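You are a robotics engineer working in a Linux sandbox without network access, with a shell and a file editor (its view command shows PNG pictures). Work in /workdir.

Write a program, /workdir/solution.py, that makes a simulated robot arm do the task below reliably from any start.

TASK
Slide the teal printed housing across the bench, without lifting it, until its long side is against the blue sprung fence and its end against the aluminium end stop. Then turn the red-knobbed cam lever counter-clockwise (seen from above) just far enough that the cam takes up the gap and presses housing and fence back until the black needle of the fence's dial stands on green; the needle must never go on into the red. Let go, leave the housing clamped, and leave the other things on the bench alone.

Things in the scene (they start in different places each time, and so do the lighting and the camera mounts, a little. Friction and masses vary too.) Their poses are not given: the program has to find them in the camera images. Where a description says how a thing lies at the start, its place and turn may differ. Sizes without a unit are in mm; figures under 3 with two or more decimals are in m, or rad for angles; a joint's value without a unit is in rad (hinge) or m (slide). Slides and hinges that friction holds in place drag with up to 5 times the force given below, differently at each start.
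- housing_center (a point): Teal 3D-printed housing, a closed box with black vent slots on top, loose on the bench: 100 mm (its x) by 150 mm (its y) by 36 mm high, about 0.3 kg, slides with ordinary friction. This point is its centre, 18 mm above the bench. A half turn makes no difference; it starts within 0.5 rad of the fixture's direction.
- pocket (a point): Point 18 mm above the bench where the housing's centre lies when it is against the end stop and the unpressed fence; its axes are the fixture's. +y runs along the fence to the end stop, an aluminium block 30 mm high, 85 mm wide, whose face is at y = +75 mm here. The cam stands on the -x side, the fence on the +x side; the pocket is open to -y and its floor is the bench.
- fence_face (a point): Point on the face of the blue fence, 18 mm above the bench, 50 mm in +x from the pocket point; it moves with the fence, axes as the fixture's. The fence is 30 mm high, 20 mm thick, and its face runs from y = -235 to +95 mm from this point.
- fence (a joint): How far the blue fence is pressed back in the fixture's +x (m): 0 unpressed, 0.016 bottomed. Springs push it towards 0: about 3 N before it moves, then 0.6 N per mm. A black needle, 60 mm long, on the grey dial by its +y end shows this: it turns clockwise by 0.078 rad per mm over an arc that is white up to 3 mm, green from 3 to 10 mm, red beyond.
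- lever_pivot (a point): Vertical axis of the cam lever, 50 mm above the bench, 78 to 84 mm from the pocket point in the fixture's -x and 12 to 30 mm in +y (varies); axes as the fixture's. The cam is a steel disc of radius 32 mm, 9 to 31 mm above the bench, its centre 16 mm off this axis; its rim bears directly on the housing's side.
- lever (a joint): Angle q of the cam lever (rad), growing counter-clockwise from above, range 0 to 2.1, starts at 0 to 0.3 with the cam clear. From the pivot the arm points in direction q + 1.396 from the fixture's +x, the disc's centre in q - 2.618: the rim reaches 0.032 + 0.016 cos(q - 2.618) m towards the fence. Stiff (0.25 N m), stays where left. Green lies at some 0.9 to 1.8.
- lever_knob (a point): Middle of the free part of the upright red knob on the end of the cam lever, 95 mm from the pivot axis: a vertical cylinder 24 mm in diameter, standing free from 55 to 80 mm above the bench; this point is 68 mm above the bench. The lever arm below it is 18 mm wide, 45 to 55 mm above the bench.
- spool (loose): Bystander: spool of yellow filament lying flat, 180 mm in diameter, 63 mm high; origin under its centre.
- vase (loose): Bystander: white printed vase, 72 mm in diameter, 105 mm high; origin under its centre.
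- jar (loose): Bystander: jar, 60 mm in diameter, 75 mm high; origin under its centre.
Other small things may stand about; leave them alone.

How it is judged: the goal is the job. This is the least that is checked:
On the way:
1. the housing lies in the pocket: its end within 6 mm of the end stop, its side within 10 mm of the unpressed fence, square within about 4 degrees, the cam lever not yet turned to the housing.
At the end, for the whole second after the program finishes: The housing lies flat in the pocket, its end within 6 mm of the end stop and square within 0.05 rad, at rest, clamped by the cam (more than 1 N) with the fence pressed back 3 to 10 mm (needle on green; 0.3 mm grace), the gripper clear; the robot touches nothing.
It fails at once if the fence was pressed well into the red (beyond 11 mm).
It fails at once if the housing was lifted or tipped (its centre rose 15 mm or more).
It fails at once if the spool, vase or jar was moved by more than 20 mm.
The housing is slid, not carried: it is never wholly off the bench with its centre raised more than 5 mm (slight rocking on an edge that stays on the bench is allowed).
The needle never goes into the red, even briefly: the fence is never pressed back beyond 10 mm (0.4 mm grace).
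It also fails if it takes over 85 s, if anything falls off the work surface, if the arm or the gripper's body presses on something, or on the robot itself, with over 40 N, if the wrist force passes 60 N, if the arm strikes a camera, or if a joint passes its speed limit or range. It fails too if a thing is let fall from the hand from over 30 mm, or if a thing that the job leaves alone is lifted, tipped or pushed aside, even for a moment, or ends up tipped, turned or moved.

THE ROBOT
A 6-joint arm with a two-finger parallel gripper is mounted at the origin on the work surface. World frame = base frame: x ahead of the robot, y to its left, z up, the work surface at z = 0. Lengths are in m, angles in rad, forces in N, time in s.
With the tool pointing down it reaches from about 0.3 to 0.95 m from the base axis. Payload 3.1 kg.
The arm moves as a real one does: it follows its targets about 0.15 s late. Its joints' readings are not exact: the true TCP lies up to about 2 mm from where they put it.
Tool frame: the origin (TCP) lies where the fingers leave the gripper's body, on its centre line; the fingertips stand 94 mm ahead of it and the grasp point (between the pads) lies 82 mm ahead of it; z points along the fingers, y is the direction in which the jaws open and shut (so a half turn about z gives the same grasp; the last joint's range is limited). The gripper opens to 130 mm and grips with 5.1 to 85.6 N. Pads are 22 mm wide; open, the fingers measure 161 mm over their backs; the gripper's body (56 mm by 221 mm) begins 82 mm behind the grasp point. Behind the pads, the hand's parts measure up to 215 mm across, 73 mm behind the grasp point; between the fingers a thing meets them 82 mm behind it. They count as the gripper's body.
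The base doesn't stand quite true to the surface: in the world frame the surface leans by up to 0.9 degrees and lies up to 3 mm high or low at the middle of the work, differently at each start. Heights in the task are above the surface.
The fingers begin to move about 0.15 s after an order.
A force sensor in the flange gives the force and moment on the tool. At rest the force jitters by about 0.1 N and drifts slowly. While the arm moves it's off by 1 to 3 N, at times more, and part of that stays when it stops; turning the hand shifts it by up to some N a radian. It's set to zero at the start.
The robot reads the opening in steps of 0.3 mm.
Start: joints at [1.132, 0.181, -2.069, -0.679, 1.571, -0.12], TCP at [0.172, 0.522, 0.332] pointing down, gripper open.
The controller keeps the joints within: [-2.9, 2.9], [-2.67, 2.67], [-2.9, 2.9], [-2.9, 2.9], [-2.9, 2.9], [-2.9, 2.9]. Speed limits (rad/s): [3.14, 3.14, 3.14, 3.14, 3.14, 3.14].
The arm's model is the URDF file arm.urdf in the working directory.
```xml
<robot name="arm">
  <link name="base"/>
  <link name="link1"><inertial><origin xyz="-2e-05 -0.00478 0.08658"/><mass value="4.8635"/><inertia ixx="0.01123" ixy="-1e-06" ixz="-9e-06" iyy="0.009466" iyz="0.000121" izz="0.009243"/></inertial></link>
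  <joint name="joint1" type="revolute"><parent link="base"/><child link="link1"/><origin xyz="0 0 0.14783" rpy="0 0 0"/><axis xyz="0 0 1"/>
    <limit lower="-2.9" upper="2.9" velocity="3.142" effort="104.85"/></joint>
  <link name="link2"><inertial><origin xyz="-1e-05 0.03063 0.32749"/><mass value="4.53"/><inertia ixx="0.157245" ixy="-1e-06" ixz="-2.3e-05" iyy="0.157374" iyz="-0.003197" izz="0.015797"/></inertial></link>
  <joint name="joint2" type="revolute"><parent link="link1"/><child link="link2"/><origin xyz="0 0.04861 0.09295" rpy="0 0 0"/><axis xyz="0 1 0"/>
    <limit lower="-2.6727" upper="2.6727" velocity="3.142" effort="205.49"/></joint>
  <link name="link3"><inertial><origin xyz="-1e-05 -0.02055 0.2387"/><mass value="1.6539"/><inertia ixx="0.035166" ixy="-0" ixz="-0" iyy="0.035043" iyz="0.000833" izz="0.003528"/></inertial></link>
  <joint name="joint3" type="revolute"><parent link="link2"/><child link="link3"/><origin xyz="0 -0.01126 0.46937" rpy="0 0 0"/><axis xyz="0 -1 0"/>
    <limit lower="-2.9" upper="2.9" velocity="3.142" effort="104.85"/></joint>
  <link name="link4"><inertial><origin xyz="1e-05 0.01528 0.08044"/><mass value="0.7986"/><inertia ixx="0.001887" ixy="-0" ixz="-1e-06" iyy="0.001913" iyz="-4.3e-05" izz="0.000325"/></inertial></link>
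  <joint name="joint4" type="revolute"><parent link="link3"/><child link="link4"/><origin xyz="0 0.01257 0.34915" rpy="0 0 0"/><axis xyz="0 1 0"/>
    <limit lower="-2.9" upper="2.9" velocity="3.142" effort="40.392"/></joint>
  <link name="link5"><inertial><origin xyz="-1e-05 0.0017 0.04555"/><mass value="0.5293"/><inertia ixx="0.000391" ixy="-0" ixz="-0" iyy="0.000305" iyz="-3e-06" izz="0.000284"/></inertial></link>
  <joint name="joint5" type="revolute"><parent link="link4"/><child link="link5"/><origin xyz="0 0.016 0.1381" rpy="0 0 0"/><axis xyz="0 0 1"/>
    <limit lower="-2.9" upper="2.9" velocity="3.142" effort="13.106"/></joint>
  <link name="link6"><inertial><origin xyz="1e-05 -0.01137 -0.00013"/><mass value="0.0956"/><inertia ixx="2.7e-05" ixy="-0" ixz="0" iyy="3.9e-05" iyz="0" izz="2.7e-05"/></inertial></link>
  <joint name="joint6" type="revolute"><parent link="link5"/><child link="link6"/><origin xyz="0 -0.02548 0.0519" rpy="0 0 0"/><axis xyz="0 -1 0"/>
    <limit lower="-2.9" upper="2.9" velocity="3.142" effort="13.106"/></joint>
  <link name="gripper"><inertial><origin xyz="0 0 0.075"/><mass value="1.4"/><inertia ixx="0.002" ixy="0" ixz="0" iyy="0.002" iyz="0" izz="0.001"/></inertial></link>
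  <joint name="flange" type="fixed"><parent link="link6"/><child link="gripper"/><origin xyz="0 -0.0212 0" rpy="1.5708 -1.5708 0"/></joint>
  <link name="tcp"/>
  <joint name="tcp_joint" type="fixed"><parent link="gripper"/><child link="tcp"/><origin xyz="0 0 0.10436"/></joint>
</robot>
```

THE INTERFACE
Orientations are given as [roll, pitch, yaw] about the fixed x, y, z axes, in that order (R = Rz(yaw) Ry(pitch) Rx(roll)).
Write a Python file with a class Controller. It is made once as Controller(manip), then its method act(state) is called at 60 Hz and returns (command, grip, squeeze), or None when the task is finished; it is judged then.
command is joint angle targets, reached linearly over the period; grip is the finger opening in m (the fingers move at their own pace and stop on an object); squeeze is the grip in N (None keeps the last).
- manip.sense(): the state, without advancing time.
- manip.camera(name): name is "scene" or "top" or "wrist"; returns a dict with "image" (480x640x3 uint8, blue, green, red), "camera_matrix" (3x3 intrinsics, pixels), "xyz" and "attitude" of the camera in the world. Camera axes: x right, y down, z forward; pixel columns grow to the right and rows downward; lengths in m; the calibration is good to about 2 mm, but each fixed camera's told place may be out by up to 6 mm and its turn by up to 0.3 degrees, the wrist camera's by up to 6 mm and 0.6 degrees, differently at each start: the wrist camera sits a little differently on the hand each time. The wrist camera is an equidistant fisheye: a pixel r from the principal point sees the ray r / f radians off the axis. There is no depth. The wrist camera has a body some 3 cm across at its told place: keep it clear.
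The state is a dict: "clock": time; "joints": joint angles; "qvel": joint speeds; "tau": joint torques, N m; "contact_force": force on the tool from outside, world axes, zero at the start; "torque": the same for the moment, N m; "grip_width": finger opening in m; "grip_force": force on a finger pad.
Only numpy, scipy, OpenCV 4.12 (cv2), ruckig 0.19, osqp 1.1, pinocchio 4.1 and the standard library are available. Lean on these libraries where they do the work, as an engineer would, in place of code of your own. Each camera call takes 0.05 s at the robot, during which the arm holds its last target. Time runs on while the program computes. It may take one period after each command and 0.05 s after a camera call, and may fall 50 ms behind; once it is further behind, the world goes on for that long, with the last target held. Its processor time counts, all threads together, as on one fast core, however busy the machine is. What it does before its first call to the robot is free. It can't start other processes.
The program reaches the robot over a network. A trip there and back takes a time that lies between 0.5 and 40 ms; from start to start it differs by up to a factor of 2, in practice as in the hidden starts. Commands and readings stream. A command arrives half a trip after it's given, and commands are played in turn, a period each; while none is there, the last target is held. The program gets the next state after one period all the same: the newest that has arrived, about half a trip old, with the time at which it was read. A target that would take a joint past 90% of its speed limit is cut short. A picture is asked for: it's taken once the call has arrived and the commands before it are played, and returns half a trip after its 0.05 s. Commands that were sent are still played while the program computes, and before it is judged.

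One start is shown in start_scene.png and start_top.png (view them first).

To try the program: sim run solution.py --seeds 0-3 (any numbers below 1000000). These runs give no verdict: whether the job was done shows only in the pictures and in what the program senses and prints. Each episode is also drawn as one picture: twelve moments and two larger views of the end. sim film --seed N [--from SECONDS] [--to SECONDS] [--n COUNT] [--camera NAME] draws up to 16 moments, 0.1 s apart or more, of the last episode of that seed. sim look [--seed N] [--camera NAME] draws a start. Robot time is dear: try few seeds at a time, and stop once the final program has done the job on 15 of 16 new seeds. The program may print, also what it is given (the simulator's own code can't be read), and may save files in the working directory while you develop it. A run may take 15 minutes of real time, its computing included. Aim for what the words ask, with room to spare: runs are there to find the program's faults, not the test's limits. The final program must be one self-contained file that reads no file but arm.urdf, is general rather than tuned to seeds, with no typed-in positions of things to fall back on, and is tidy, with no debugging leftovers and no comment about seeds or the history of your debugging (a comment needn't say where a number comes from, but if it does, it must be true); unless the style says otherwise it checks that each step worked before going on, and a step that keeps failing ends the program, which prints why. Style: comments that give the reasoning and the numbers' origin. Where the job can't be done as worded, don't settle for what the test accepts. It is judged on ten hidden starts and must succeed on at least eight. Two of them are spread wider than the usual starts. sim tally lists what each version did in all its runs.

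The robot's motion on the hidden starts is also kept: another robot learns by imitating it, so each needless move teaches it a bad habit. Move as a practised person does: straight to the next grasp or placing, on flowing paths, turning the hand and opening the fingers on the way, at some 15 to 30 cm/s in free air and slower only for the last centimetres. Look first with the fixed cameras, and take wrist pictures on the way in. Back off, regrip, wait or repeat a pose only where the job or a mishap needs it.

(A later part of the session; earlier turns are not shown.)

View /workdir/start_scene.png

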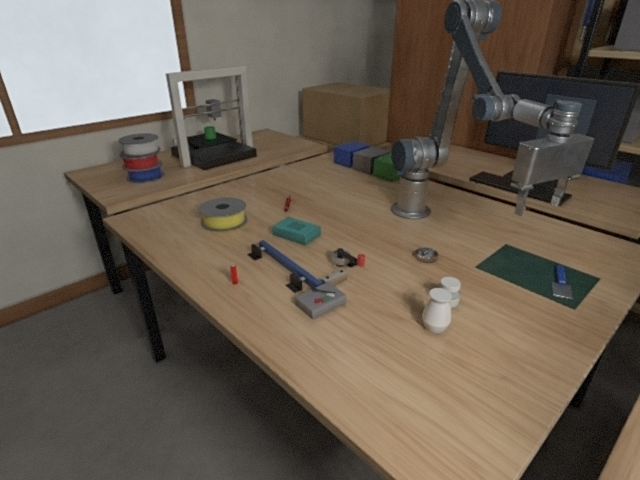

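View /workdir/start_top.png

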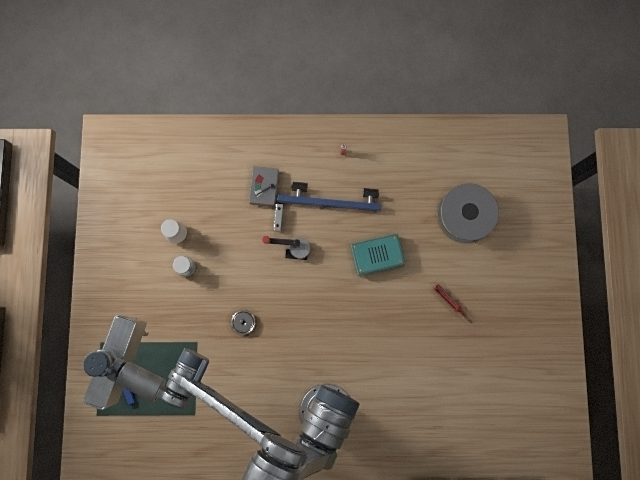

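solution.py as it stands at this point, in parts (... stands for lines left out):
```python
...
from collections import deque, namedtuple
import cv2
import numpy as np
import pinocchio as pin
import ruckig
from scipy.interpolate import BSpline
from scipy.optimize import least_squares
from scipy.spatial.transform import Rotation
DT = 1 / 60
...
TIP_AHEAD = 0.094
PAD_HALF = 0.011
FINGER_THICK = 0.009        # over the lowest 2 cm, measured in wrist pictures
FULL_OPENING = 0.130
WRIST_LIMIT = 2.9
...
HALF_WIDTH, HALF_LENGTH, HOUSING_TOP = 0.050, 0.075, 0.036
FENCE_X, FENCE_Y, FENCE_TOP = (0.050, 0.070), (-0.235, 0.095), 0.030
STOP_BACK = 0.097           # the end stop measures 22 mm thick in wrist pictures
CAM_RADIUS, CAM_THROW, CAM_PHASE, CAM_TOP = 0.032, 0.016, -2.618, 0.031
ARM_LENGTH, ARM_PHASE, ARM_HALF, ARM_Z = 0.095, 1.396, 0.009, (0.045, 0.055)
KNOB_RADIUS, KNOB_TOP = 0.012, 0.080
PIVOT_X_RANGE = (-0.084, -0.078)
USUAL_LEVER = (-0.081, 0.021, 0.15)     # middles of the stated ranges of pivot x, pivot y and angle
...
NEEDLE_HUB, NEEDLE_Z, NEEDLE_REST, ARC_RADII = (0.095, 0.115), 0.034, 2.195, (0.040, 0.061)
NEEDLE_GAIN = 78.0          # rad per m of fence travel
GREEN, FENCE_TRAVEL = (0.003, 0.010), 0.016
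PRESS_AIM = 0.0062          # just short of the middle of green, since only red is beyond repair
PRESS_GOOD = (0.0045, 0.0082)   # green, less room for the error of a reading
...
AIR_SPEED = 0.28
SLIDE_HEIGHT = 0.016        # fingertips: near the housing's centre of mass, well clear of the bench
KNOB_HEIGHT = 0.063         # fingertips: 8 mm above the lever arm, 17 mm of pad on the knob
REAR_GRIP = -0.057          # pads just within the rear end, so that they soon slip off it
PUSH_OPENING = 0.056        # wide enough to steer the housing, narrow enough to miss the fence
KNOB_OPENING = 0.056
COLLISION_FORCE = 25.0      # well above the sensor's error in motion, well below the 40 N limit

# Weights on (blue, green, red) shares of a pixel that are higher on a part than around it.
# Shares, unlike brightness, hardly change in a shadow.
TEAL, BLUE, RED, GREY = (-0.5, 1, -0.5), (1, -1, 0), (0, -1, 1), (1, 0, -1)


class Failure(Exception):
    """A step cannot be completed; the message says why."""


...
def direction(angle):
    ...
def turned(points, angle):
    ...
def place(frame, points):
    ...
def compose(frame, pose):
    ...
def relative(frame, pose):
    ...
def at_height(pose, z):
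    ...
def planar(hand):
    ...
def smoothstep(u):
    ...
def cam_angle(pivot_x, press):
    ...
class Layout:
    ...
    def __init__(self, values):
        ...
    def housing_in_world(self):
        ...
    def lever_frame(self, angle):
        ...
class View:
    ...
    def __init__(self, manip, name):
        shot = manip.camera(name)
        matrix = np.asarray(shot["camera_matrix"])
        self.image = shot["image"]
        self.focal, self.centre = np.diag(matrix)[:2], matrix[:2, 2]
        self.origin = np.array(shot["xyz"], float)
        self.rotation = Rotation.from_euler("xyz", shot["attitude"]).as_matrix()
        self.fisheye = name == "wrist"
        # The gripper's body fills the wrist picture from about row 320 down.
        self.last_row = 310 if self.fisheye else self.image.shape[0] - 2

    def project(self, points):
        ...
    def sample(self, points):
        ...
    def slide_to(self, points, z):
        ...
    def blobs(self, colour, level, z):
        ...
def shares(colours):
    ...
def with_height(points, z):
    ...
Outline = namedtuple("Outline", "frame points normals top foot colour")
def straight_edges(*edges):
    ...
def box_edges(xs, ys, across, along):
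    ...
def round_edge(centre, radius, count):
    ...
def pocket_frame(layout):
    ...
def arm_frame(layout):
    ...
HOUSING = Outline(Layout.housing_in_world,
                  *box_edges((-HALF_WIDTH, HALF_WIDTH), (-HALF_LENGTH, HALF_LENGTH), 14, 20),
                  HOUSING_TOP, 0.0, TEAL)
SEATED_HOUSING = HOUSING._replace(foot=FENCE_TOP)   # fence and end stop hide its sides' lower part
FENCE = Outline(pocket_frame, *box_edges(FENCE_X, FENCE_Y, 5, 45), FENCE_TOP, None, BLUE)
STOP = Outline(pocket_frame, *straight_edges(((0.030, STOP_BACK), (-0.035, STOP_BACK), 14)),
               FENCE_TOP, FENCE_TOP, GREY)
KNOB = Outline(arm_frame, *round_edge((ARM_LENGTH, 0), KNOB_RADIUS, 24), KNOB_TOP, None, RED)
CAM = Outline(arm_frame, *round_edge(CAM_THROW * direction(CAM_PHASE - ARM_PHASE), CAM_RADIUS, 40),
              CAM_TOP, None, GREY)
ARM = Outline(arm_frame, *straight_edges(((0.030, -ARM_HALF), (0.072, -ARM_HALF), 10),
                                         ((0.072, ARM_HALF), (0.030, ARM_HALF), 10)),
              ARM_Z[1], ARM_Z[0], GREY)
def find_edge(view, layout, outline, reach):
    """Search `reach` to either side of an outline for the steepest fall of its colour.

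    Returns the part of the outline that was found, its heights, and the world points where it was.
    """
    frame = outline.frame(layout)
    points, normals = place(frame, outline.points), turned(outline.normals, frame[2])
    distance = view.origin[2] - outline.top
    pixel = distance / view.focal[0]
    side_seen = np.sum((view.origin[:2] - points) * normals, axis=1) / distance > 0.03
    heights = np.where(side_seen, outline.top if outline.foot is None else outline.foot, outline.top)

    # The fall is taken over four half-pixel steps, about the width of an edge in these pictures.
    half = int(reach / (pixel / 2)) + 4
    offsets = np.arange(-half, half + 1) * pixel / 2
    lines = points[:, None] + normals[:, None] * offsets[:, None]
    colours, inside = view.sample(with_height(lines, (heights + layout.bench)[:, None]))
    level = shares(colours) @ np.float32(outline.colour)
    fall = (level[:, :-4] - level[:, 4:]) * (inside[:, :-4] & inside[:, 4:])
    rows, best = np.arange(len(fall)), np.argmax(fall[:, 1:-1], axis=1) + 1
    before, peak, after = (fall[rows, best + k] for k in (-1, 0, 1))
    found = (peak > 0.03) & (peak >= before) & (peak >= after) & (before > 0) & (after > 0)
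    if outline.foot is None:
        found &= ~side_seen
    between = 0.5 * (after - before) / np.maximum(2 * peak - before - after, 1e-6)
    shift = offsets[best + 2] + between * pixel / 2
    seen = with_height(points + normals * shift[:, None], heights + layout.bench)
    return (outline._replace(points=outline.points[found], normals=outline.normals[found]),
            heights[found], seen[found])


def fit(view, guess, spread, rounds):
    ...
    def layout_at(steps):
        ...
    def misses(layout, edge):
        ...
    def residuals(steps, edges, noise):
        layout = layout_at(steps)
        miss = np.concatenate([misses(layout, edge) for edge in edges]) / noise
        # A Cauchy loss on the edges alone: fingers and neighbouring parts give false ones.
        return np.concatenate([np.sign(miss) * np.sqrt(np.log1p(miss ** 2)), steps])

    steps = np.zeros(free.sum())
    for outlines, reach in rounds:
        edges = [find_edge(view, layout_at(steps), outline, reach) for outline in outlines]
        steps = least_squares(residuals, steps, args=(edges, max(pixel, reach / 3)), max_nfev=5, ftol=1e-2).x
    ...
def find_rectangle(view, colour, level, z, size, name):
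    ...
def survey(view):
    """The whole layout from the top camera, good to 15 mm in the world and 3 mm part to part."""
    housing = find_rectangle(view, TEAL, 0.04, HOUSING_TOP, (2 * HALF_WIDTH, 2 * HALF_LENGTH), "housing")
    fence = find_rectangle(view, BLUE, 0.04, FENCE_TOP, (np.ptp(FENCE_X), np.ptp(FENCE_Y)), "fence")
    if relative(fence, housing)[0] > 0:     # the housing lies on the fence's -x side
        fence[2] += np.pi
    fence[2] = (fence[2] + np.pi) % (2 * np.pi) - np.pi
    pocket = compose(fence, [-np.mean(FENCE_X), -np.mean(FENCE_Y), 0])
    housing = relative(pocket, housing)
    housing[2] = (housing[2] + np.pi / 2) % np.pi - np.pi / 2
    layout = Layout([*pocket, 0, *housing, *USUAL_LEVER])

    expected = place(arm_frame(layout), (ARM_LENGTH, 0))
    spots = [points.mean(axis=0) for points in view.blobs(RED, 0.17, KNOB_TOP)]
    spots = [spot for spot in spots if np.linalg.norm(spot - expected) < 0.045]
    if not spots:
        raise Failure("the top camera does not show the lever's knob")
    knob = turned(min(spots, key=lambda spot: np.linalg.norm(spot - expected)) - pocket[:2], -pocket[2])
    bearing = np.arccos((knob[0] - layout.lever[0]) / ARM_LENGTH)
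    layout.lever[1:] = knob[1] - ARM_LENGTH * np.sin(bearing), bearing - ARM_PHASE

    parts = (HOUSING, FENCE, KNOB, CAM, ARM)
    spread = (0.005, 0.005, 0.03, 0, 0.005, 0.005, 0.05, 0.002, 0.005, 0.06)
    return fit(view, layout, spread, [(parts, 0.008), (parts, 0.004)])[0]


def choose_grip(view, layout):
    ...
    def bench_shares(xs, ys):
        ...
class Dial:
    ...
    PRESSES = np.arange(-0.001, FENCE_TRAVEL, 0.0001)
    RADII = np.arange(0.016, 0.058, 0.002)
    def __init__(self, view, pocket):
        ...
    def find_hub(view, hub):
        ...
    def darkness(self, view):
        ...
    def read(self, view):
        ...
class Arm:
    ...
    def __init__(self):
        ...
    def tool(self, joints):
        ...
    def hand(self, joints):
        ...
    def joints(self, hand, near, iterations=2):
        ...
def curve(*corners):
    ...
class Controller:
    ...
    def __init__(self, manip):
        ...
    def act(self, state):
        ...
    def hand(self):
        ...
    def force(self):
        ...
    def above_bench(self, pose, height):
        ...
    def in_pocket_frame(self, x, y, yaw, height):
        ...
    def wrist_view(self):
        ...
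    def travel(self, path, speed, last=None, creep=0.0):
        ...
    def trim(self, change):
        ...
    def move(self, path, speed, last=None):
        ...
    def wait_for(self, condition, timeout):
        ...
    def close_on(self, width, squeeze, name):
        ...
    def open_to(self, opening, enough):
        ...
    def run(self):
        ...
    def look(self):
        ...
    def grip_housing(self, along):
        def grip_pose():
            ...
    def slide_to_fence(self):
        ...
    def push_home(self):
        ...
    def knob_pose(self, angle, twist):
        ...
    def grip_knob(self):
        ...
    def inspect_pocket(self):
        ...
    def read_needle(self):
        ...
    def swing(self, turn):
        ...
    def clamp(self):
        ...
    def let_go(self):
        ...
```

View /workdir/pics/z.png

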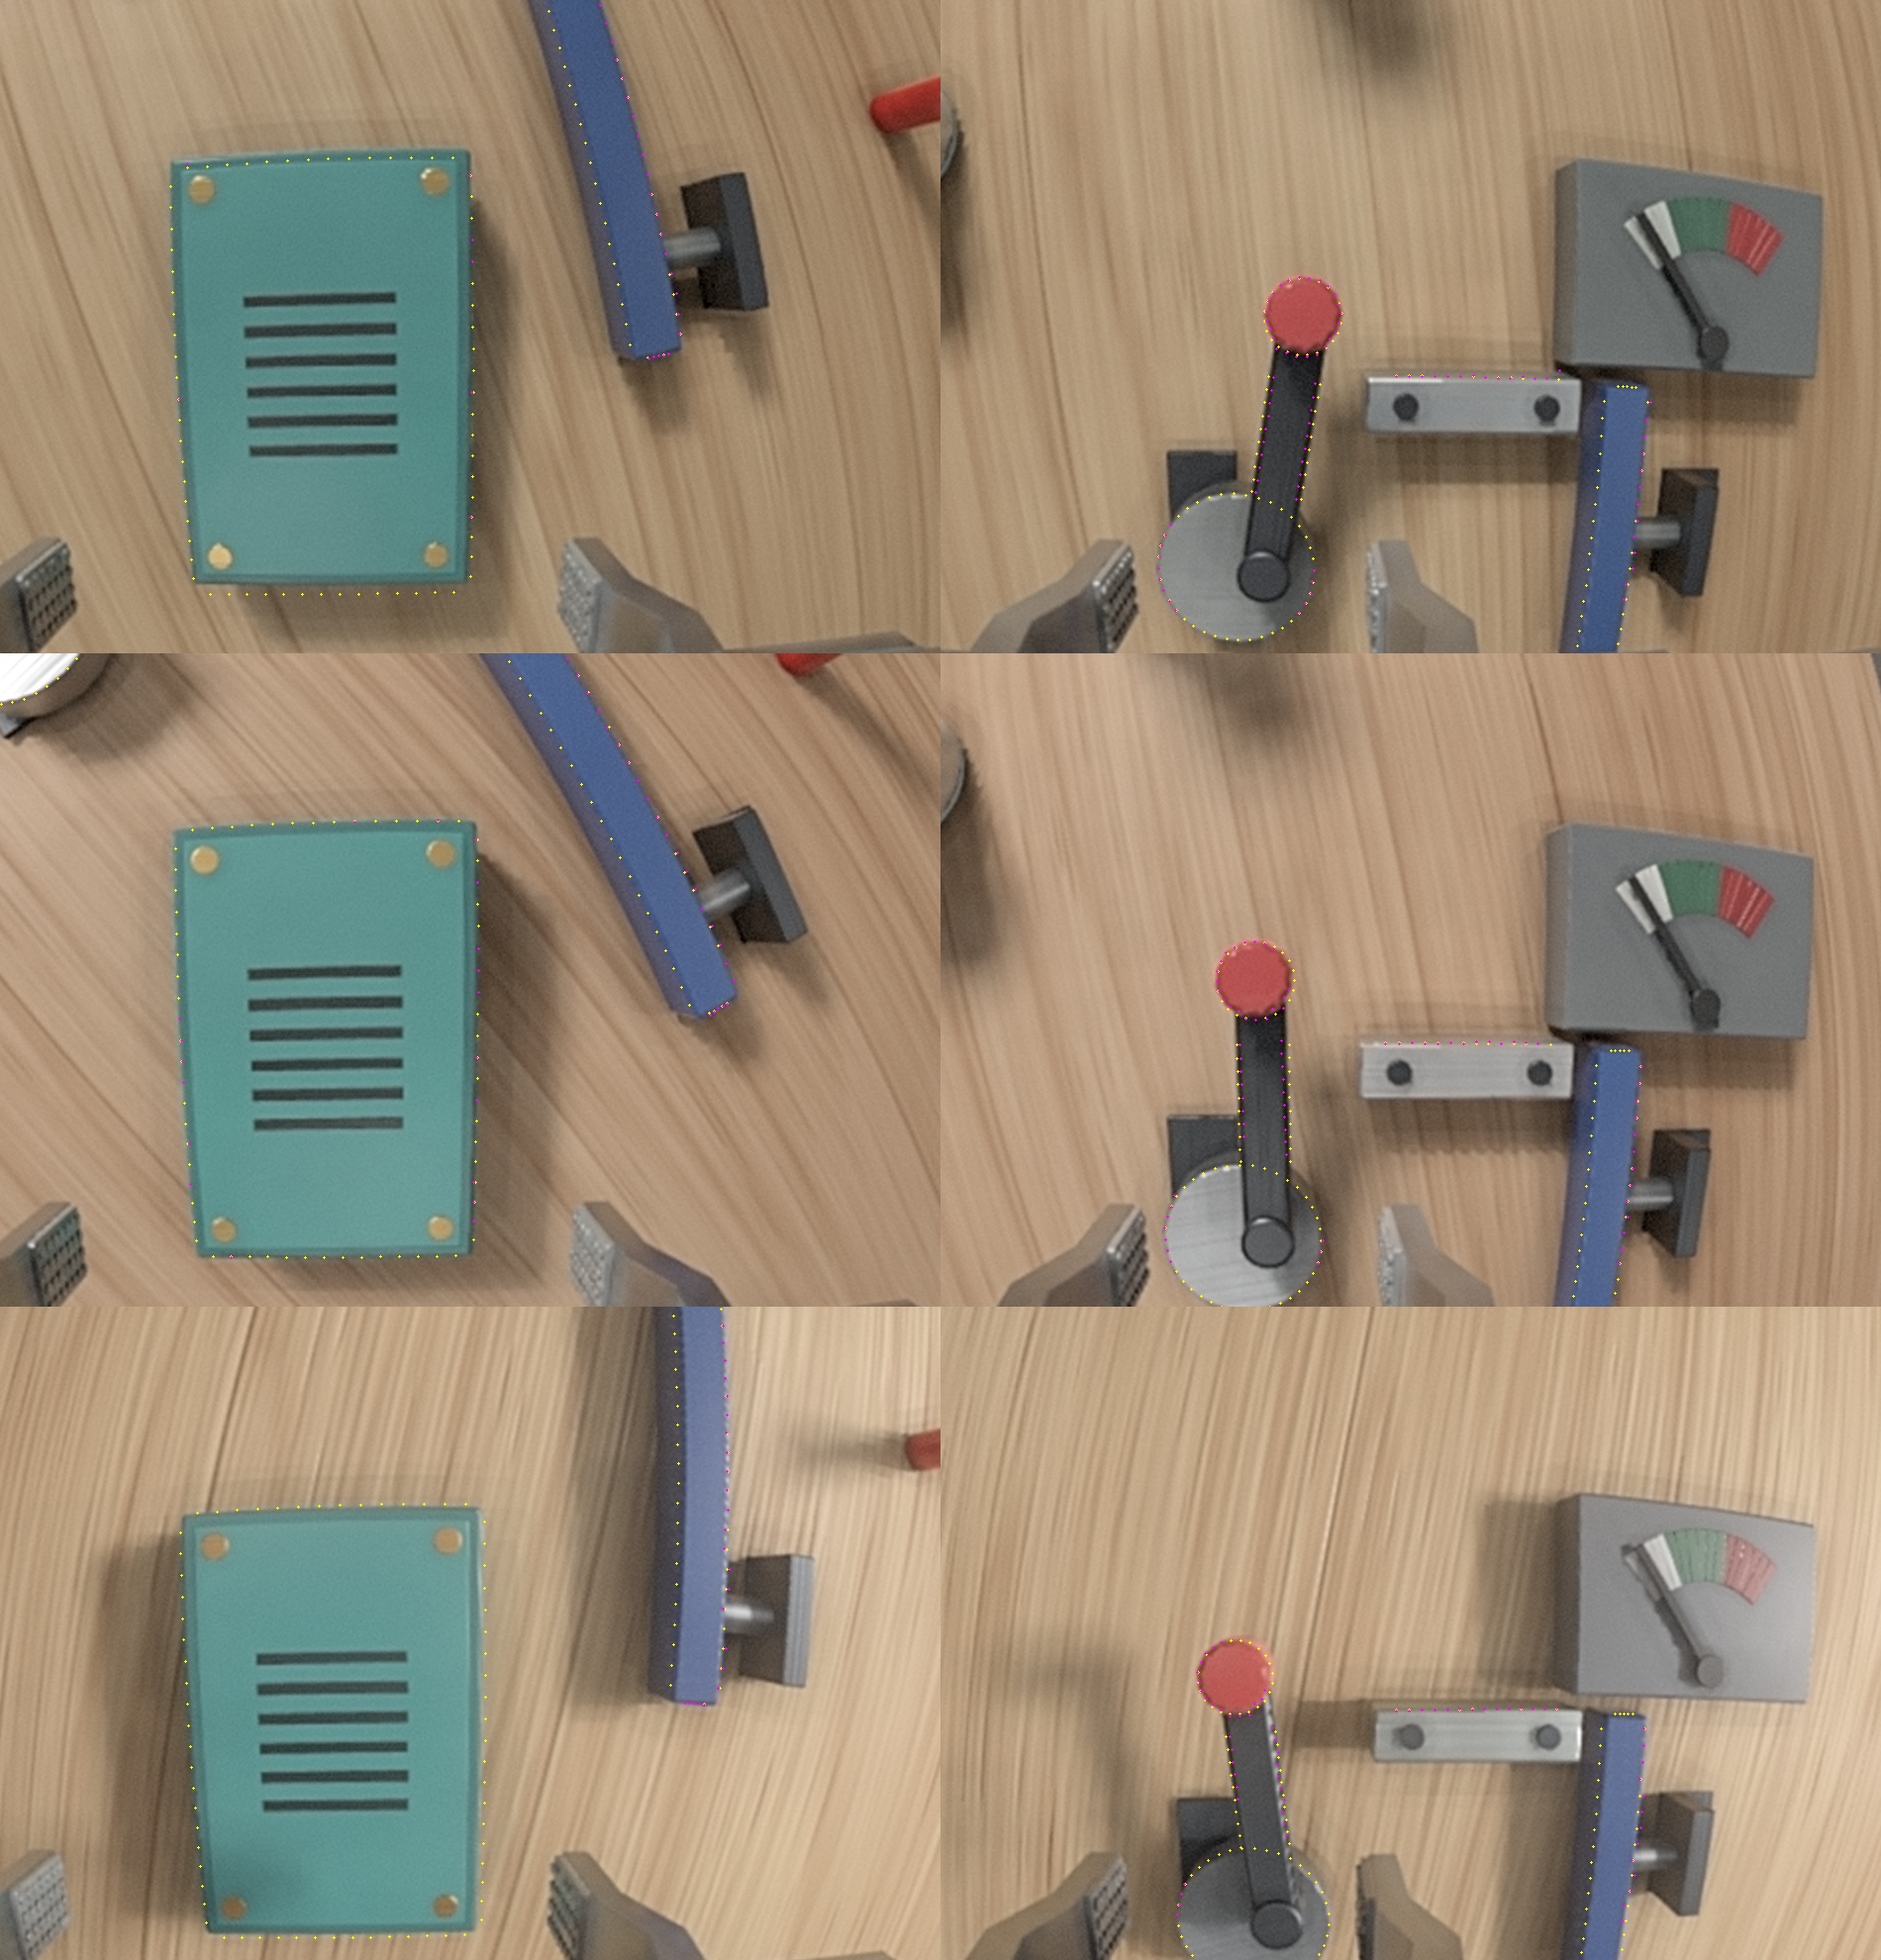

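```bash
cd /workdir; python - <<'E'
s=open('solution.py').read()
s=s.replace('''# Weights on (blue, green, red) shares of a pixel that are higher on a part than around it.
# Shares, unlike brightness, hardly change in a shadow.
TEAL, BLUE, RED, GREY = (-0.5, 1, -0.5), (1, -1, 0), (0, -1, 1), (1, 0, -1)''','''# Weights on (blue, green, red) that score a part above what surrounds it. They sum to zero, so
# white glare does not count.
TEAL, BLUE, RED, GREY = (-0.4, 1.3, -0.9), (1, -0.7, -0.3), (0, -1, 1), (1, 0, -1)''')
s=s.replace("four half-pixel steps, about the width of an edge","six half-pixel steps, about the width of a colour edge")
s=s.replace("(pixel / 2)) + 4","(pixel / 2)) + 5")
s=s.replace("level = shares(colours) @ np.float32(outline.colour)","level = colours @ np.float32(outline.colour) / view.brightness")
s=s.replace("(level[:, :-4] - level[:, 4:]) * (inside[:, :-4] & inside[:, 4:])","(level[:, :-6] - level[:, 6:]) * (inside[:, :-6] & inside[:, 6:])")
s=s.replace("offsets[best + 2]","offsets[best + 3]").replace("peak > 0.03","peak > 0.08")
s=s.replace('''        self.fisheye =''','''        self.brightness = self.image[::8, ::8].mean()
        self.fisheye =''')
s=s.replace("max_nfev=5, ftol=1e-2","max_nfev=8, ftol=1e-2")
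s=s.replace("view, TEAL, 0.04","view, TEAL, 0.06").replace("view, BLUE, 0.04","view, BLUE, 0.045")
open('solution.py','w').write(s)
E
python dev/off.py
```

View /workdir/pics/z.png

```text
[ 0.6047  0.0326  0.1797  0.     -0.0683 -0.248   0.0437 -0.0813  0.0197  0.2775] -0.057 [(array([ 0.001, -0.002]), np.float64(0.2), 0.48), (array([ 0.017, -0.007]), np.float64(-1.0), 0.26)] 0.07
[ 0.6674  0.104  -0.1993  0.     -0.0688 -0.1808 -0.4998 -0.08    0.0273  0.1817] -0.057 [(array([ 0.001, -0.002]), np.float64(0.2), 0.57), (array([-0.015, -0.012]), np.float64(-0.7), 0.28)] 0.06
[ 0.5245 -0.0102 -0.1652  0.     -0.0837 -0.2014 -0.347  -0.0807  0.0242  0.1031] -0.057 [(array([ 0.001, -0.002]), np.float64(0.2), 0.57), (array([-0.005,  0.01 ]), np.float64(-0.9), 0.24)] 0.06
[ 0.653   0.017   0.0351  0.     -0.0603 -0.2414 -0.0085 -0.0831  0.0208  0.2863] -0.057 [(array([ 0.002, -0.001]), np.float64(-0.1), 0.61), (array([0.003, 0.007]), np.float64(-0.5), 0.29)] 0.06
[ 0.5661  0.085  -0.171   0.     -0.0515 -0.2085 -0.0196 -0.0801  0.0182  0.145 ] -0.057 [(array([ 0.001, -0.002]), np.float64(0.2), 0.53), (array([ 0.001, -0.002]), np.float64(-0.9), 0.24)] 0.06
[ 0.6318  0.096  -0.0929  0.     -0.0963 -0.1763 -0.2663 -0.083   0.0167  0.2159] -0.057 [(array([ 0.001, -0.003]), np.float64(0.1), 0.51), (array([ 0.001, -0.006]), np.float64(-0.8), 0.31)] 0.06
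[ 0.6296  0.1171 -0.1077  0.     -0.0558 -0.2151 -0.2223 -0.0822  0.0272  0.0244] -0.057 [(array([ 0.002, -0.001]), np.float64(0.1), 0.61), (array([-0.01 , -0.002]), np.float64(-0.6), 0.29)] 0.06
[ 0.6061  0.0803 -0.0476  0.     -0.0612 -0.2403  0.3539 -0.0784  0.0239  0.23  ] -0.057 [(array([ 0.001, -0.001]), np.float64(0.1), 0.49), (array([0.007, 0.003]), np.float64(-0.8), 0.25)] 0.06
[ 0.6296  0.1171 -0.1077  0.     -0.0558 -0.2151 -0.2223 -0.0822  0.0272  0.0244]
[ 0.6272  0.1188 -0.1043 -0.0029 -0.0574 -0.2149 -0.2205 -0.0822  0.0272  0.0244] [68, 23, 0, 0, 0, 0] 0.021
[ 0.6279  0.1181 -0.1058 -0.0022 -0.0568 -0.2161 -0.2156 -0.0851  0.0299  0.0068] [33, 33, 0, 17, 0, 0] 0.022
[ 0.6277  0.119  -0.1072 -0.0006 -0.0568 -0.2161 -0.2156 -0.0837  0.0264  0.0128] [0, 33, 14, 21, 19, 14] 0.019
[ 0.6288  0.1176 -0.1062 -0.0007 -0.0568 -0.2161 -0.2156 -0.0839  0.0274  0.0145] [0, 13, 24, 14, 20, 13] 0.021
[ 0.6674  0.104  -0.1993  0.     -0.0688 -0.1808 -0.4998 -0.08    0.0273  0.1817]
[ 0.6608  0.1    -0.1952 -0.     -0.0702 -0.1811 -0.4917 -0.0822  0.031   0.1644] [68, 24, 0, 6, 0, 0] 0.026
[ 0.6617  0.0957 -0.1949 -0.0005 -0.0725 -0.1824 -0.4863 -0.082   0.0336  0.1812] [40, 34, 0, 13, 1, 0] 0.025
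[ 0.6613  0.0996 -0.1903  0.0015 -0.0702 -0.1829 -0.4965 -0.0799  0.0276  0.175 ] [9, 32, 14, 21, 19, 14] 0.026
[ 0.6627  0.0977 -0.1874 -0.0003 -0.0702 -0.1829 -0.4965 -0.0804  0.0291  0.1714] [0, 13, 19, 9, 16, 14] 0.022
[ 0.6047  0.0326  0.1797  0.     -0.0683 -0.248   0.0437 -0.0813  0.0197  0.2775]
[ 0.6082  0.0177  0.1839 -0.0031 -0.0698 -0.2485  0.0375 -0.0813  0.0197  0.2775] [54, 26, 0, 0, 0, 0] 0.023
[ 0.6079  0.0178  0.182  -0.0023 -0.0694 -0.2485  0.0338 -0.0826  0.0197  0.2774] [8, 34, 0, 15, 6, 0] 0.024
[ 0.6081  0.0175  0.1824 -0.0029 -0.0694 -0.2485  0.0338 -0.0826  0.0191  0.2722] [0, 27, 13, 21, 17, 14] 0.019
[ 0.6108  0.0169  0.1913 -0.007  -0.0694 -0.2485  0.0338 -0.085   0.0207  0.2657] [0, 12, 16, 3, 15, 14] 0.024
```

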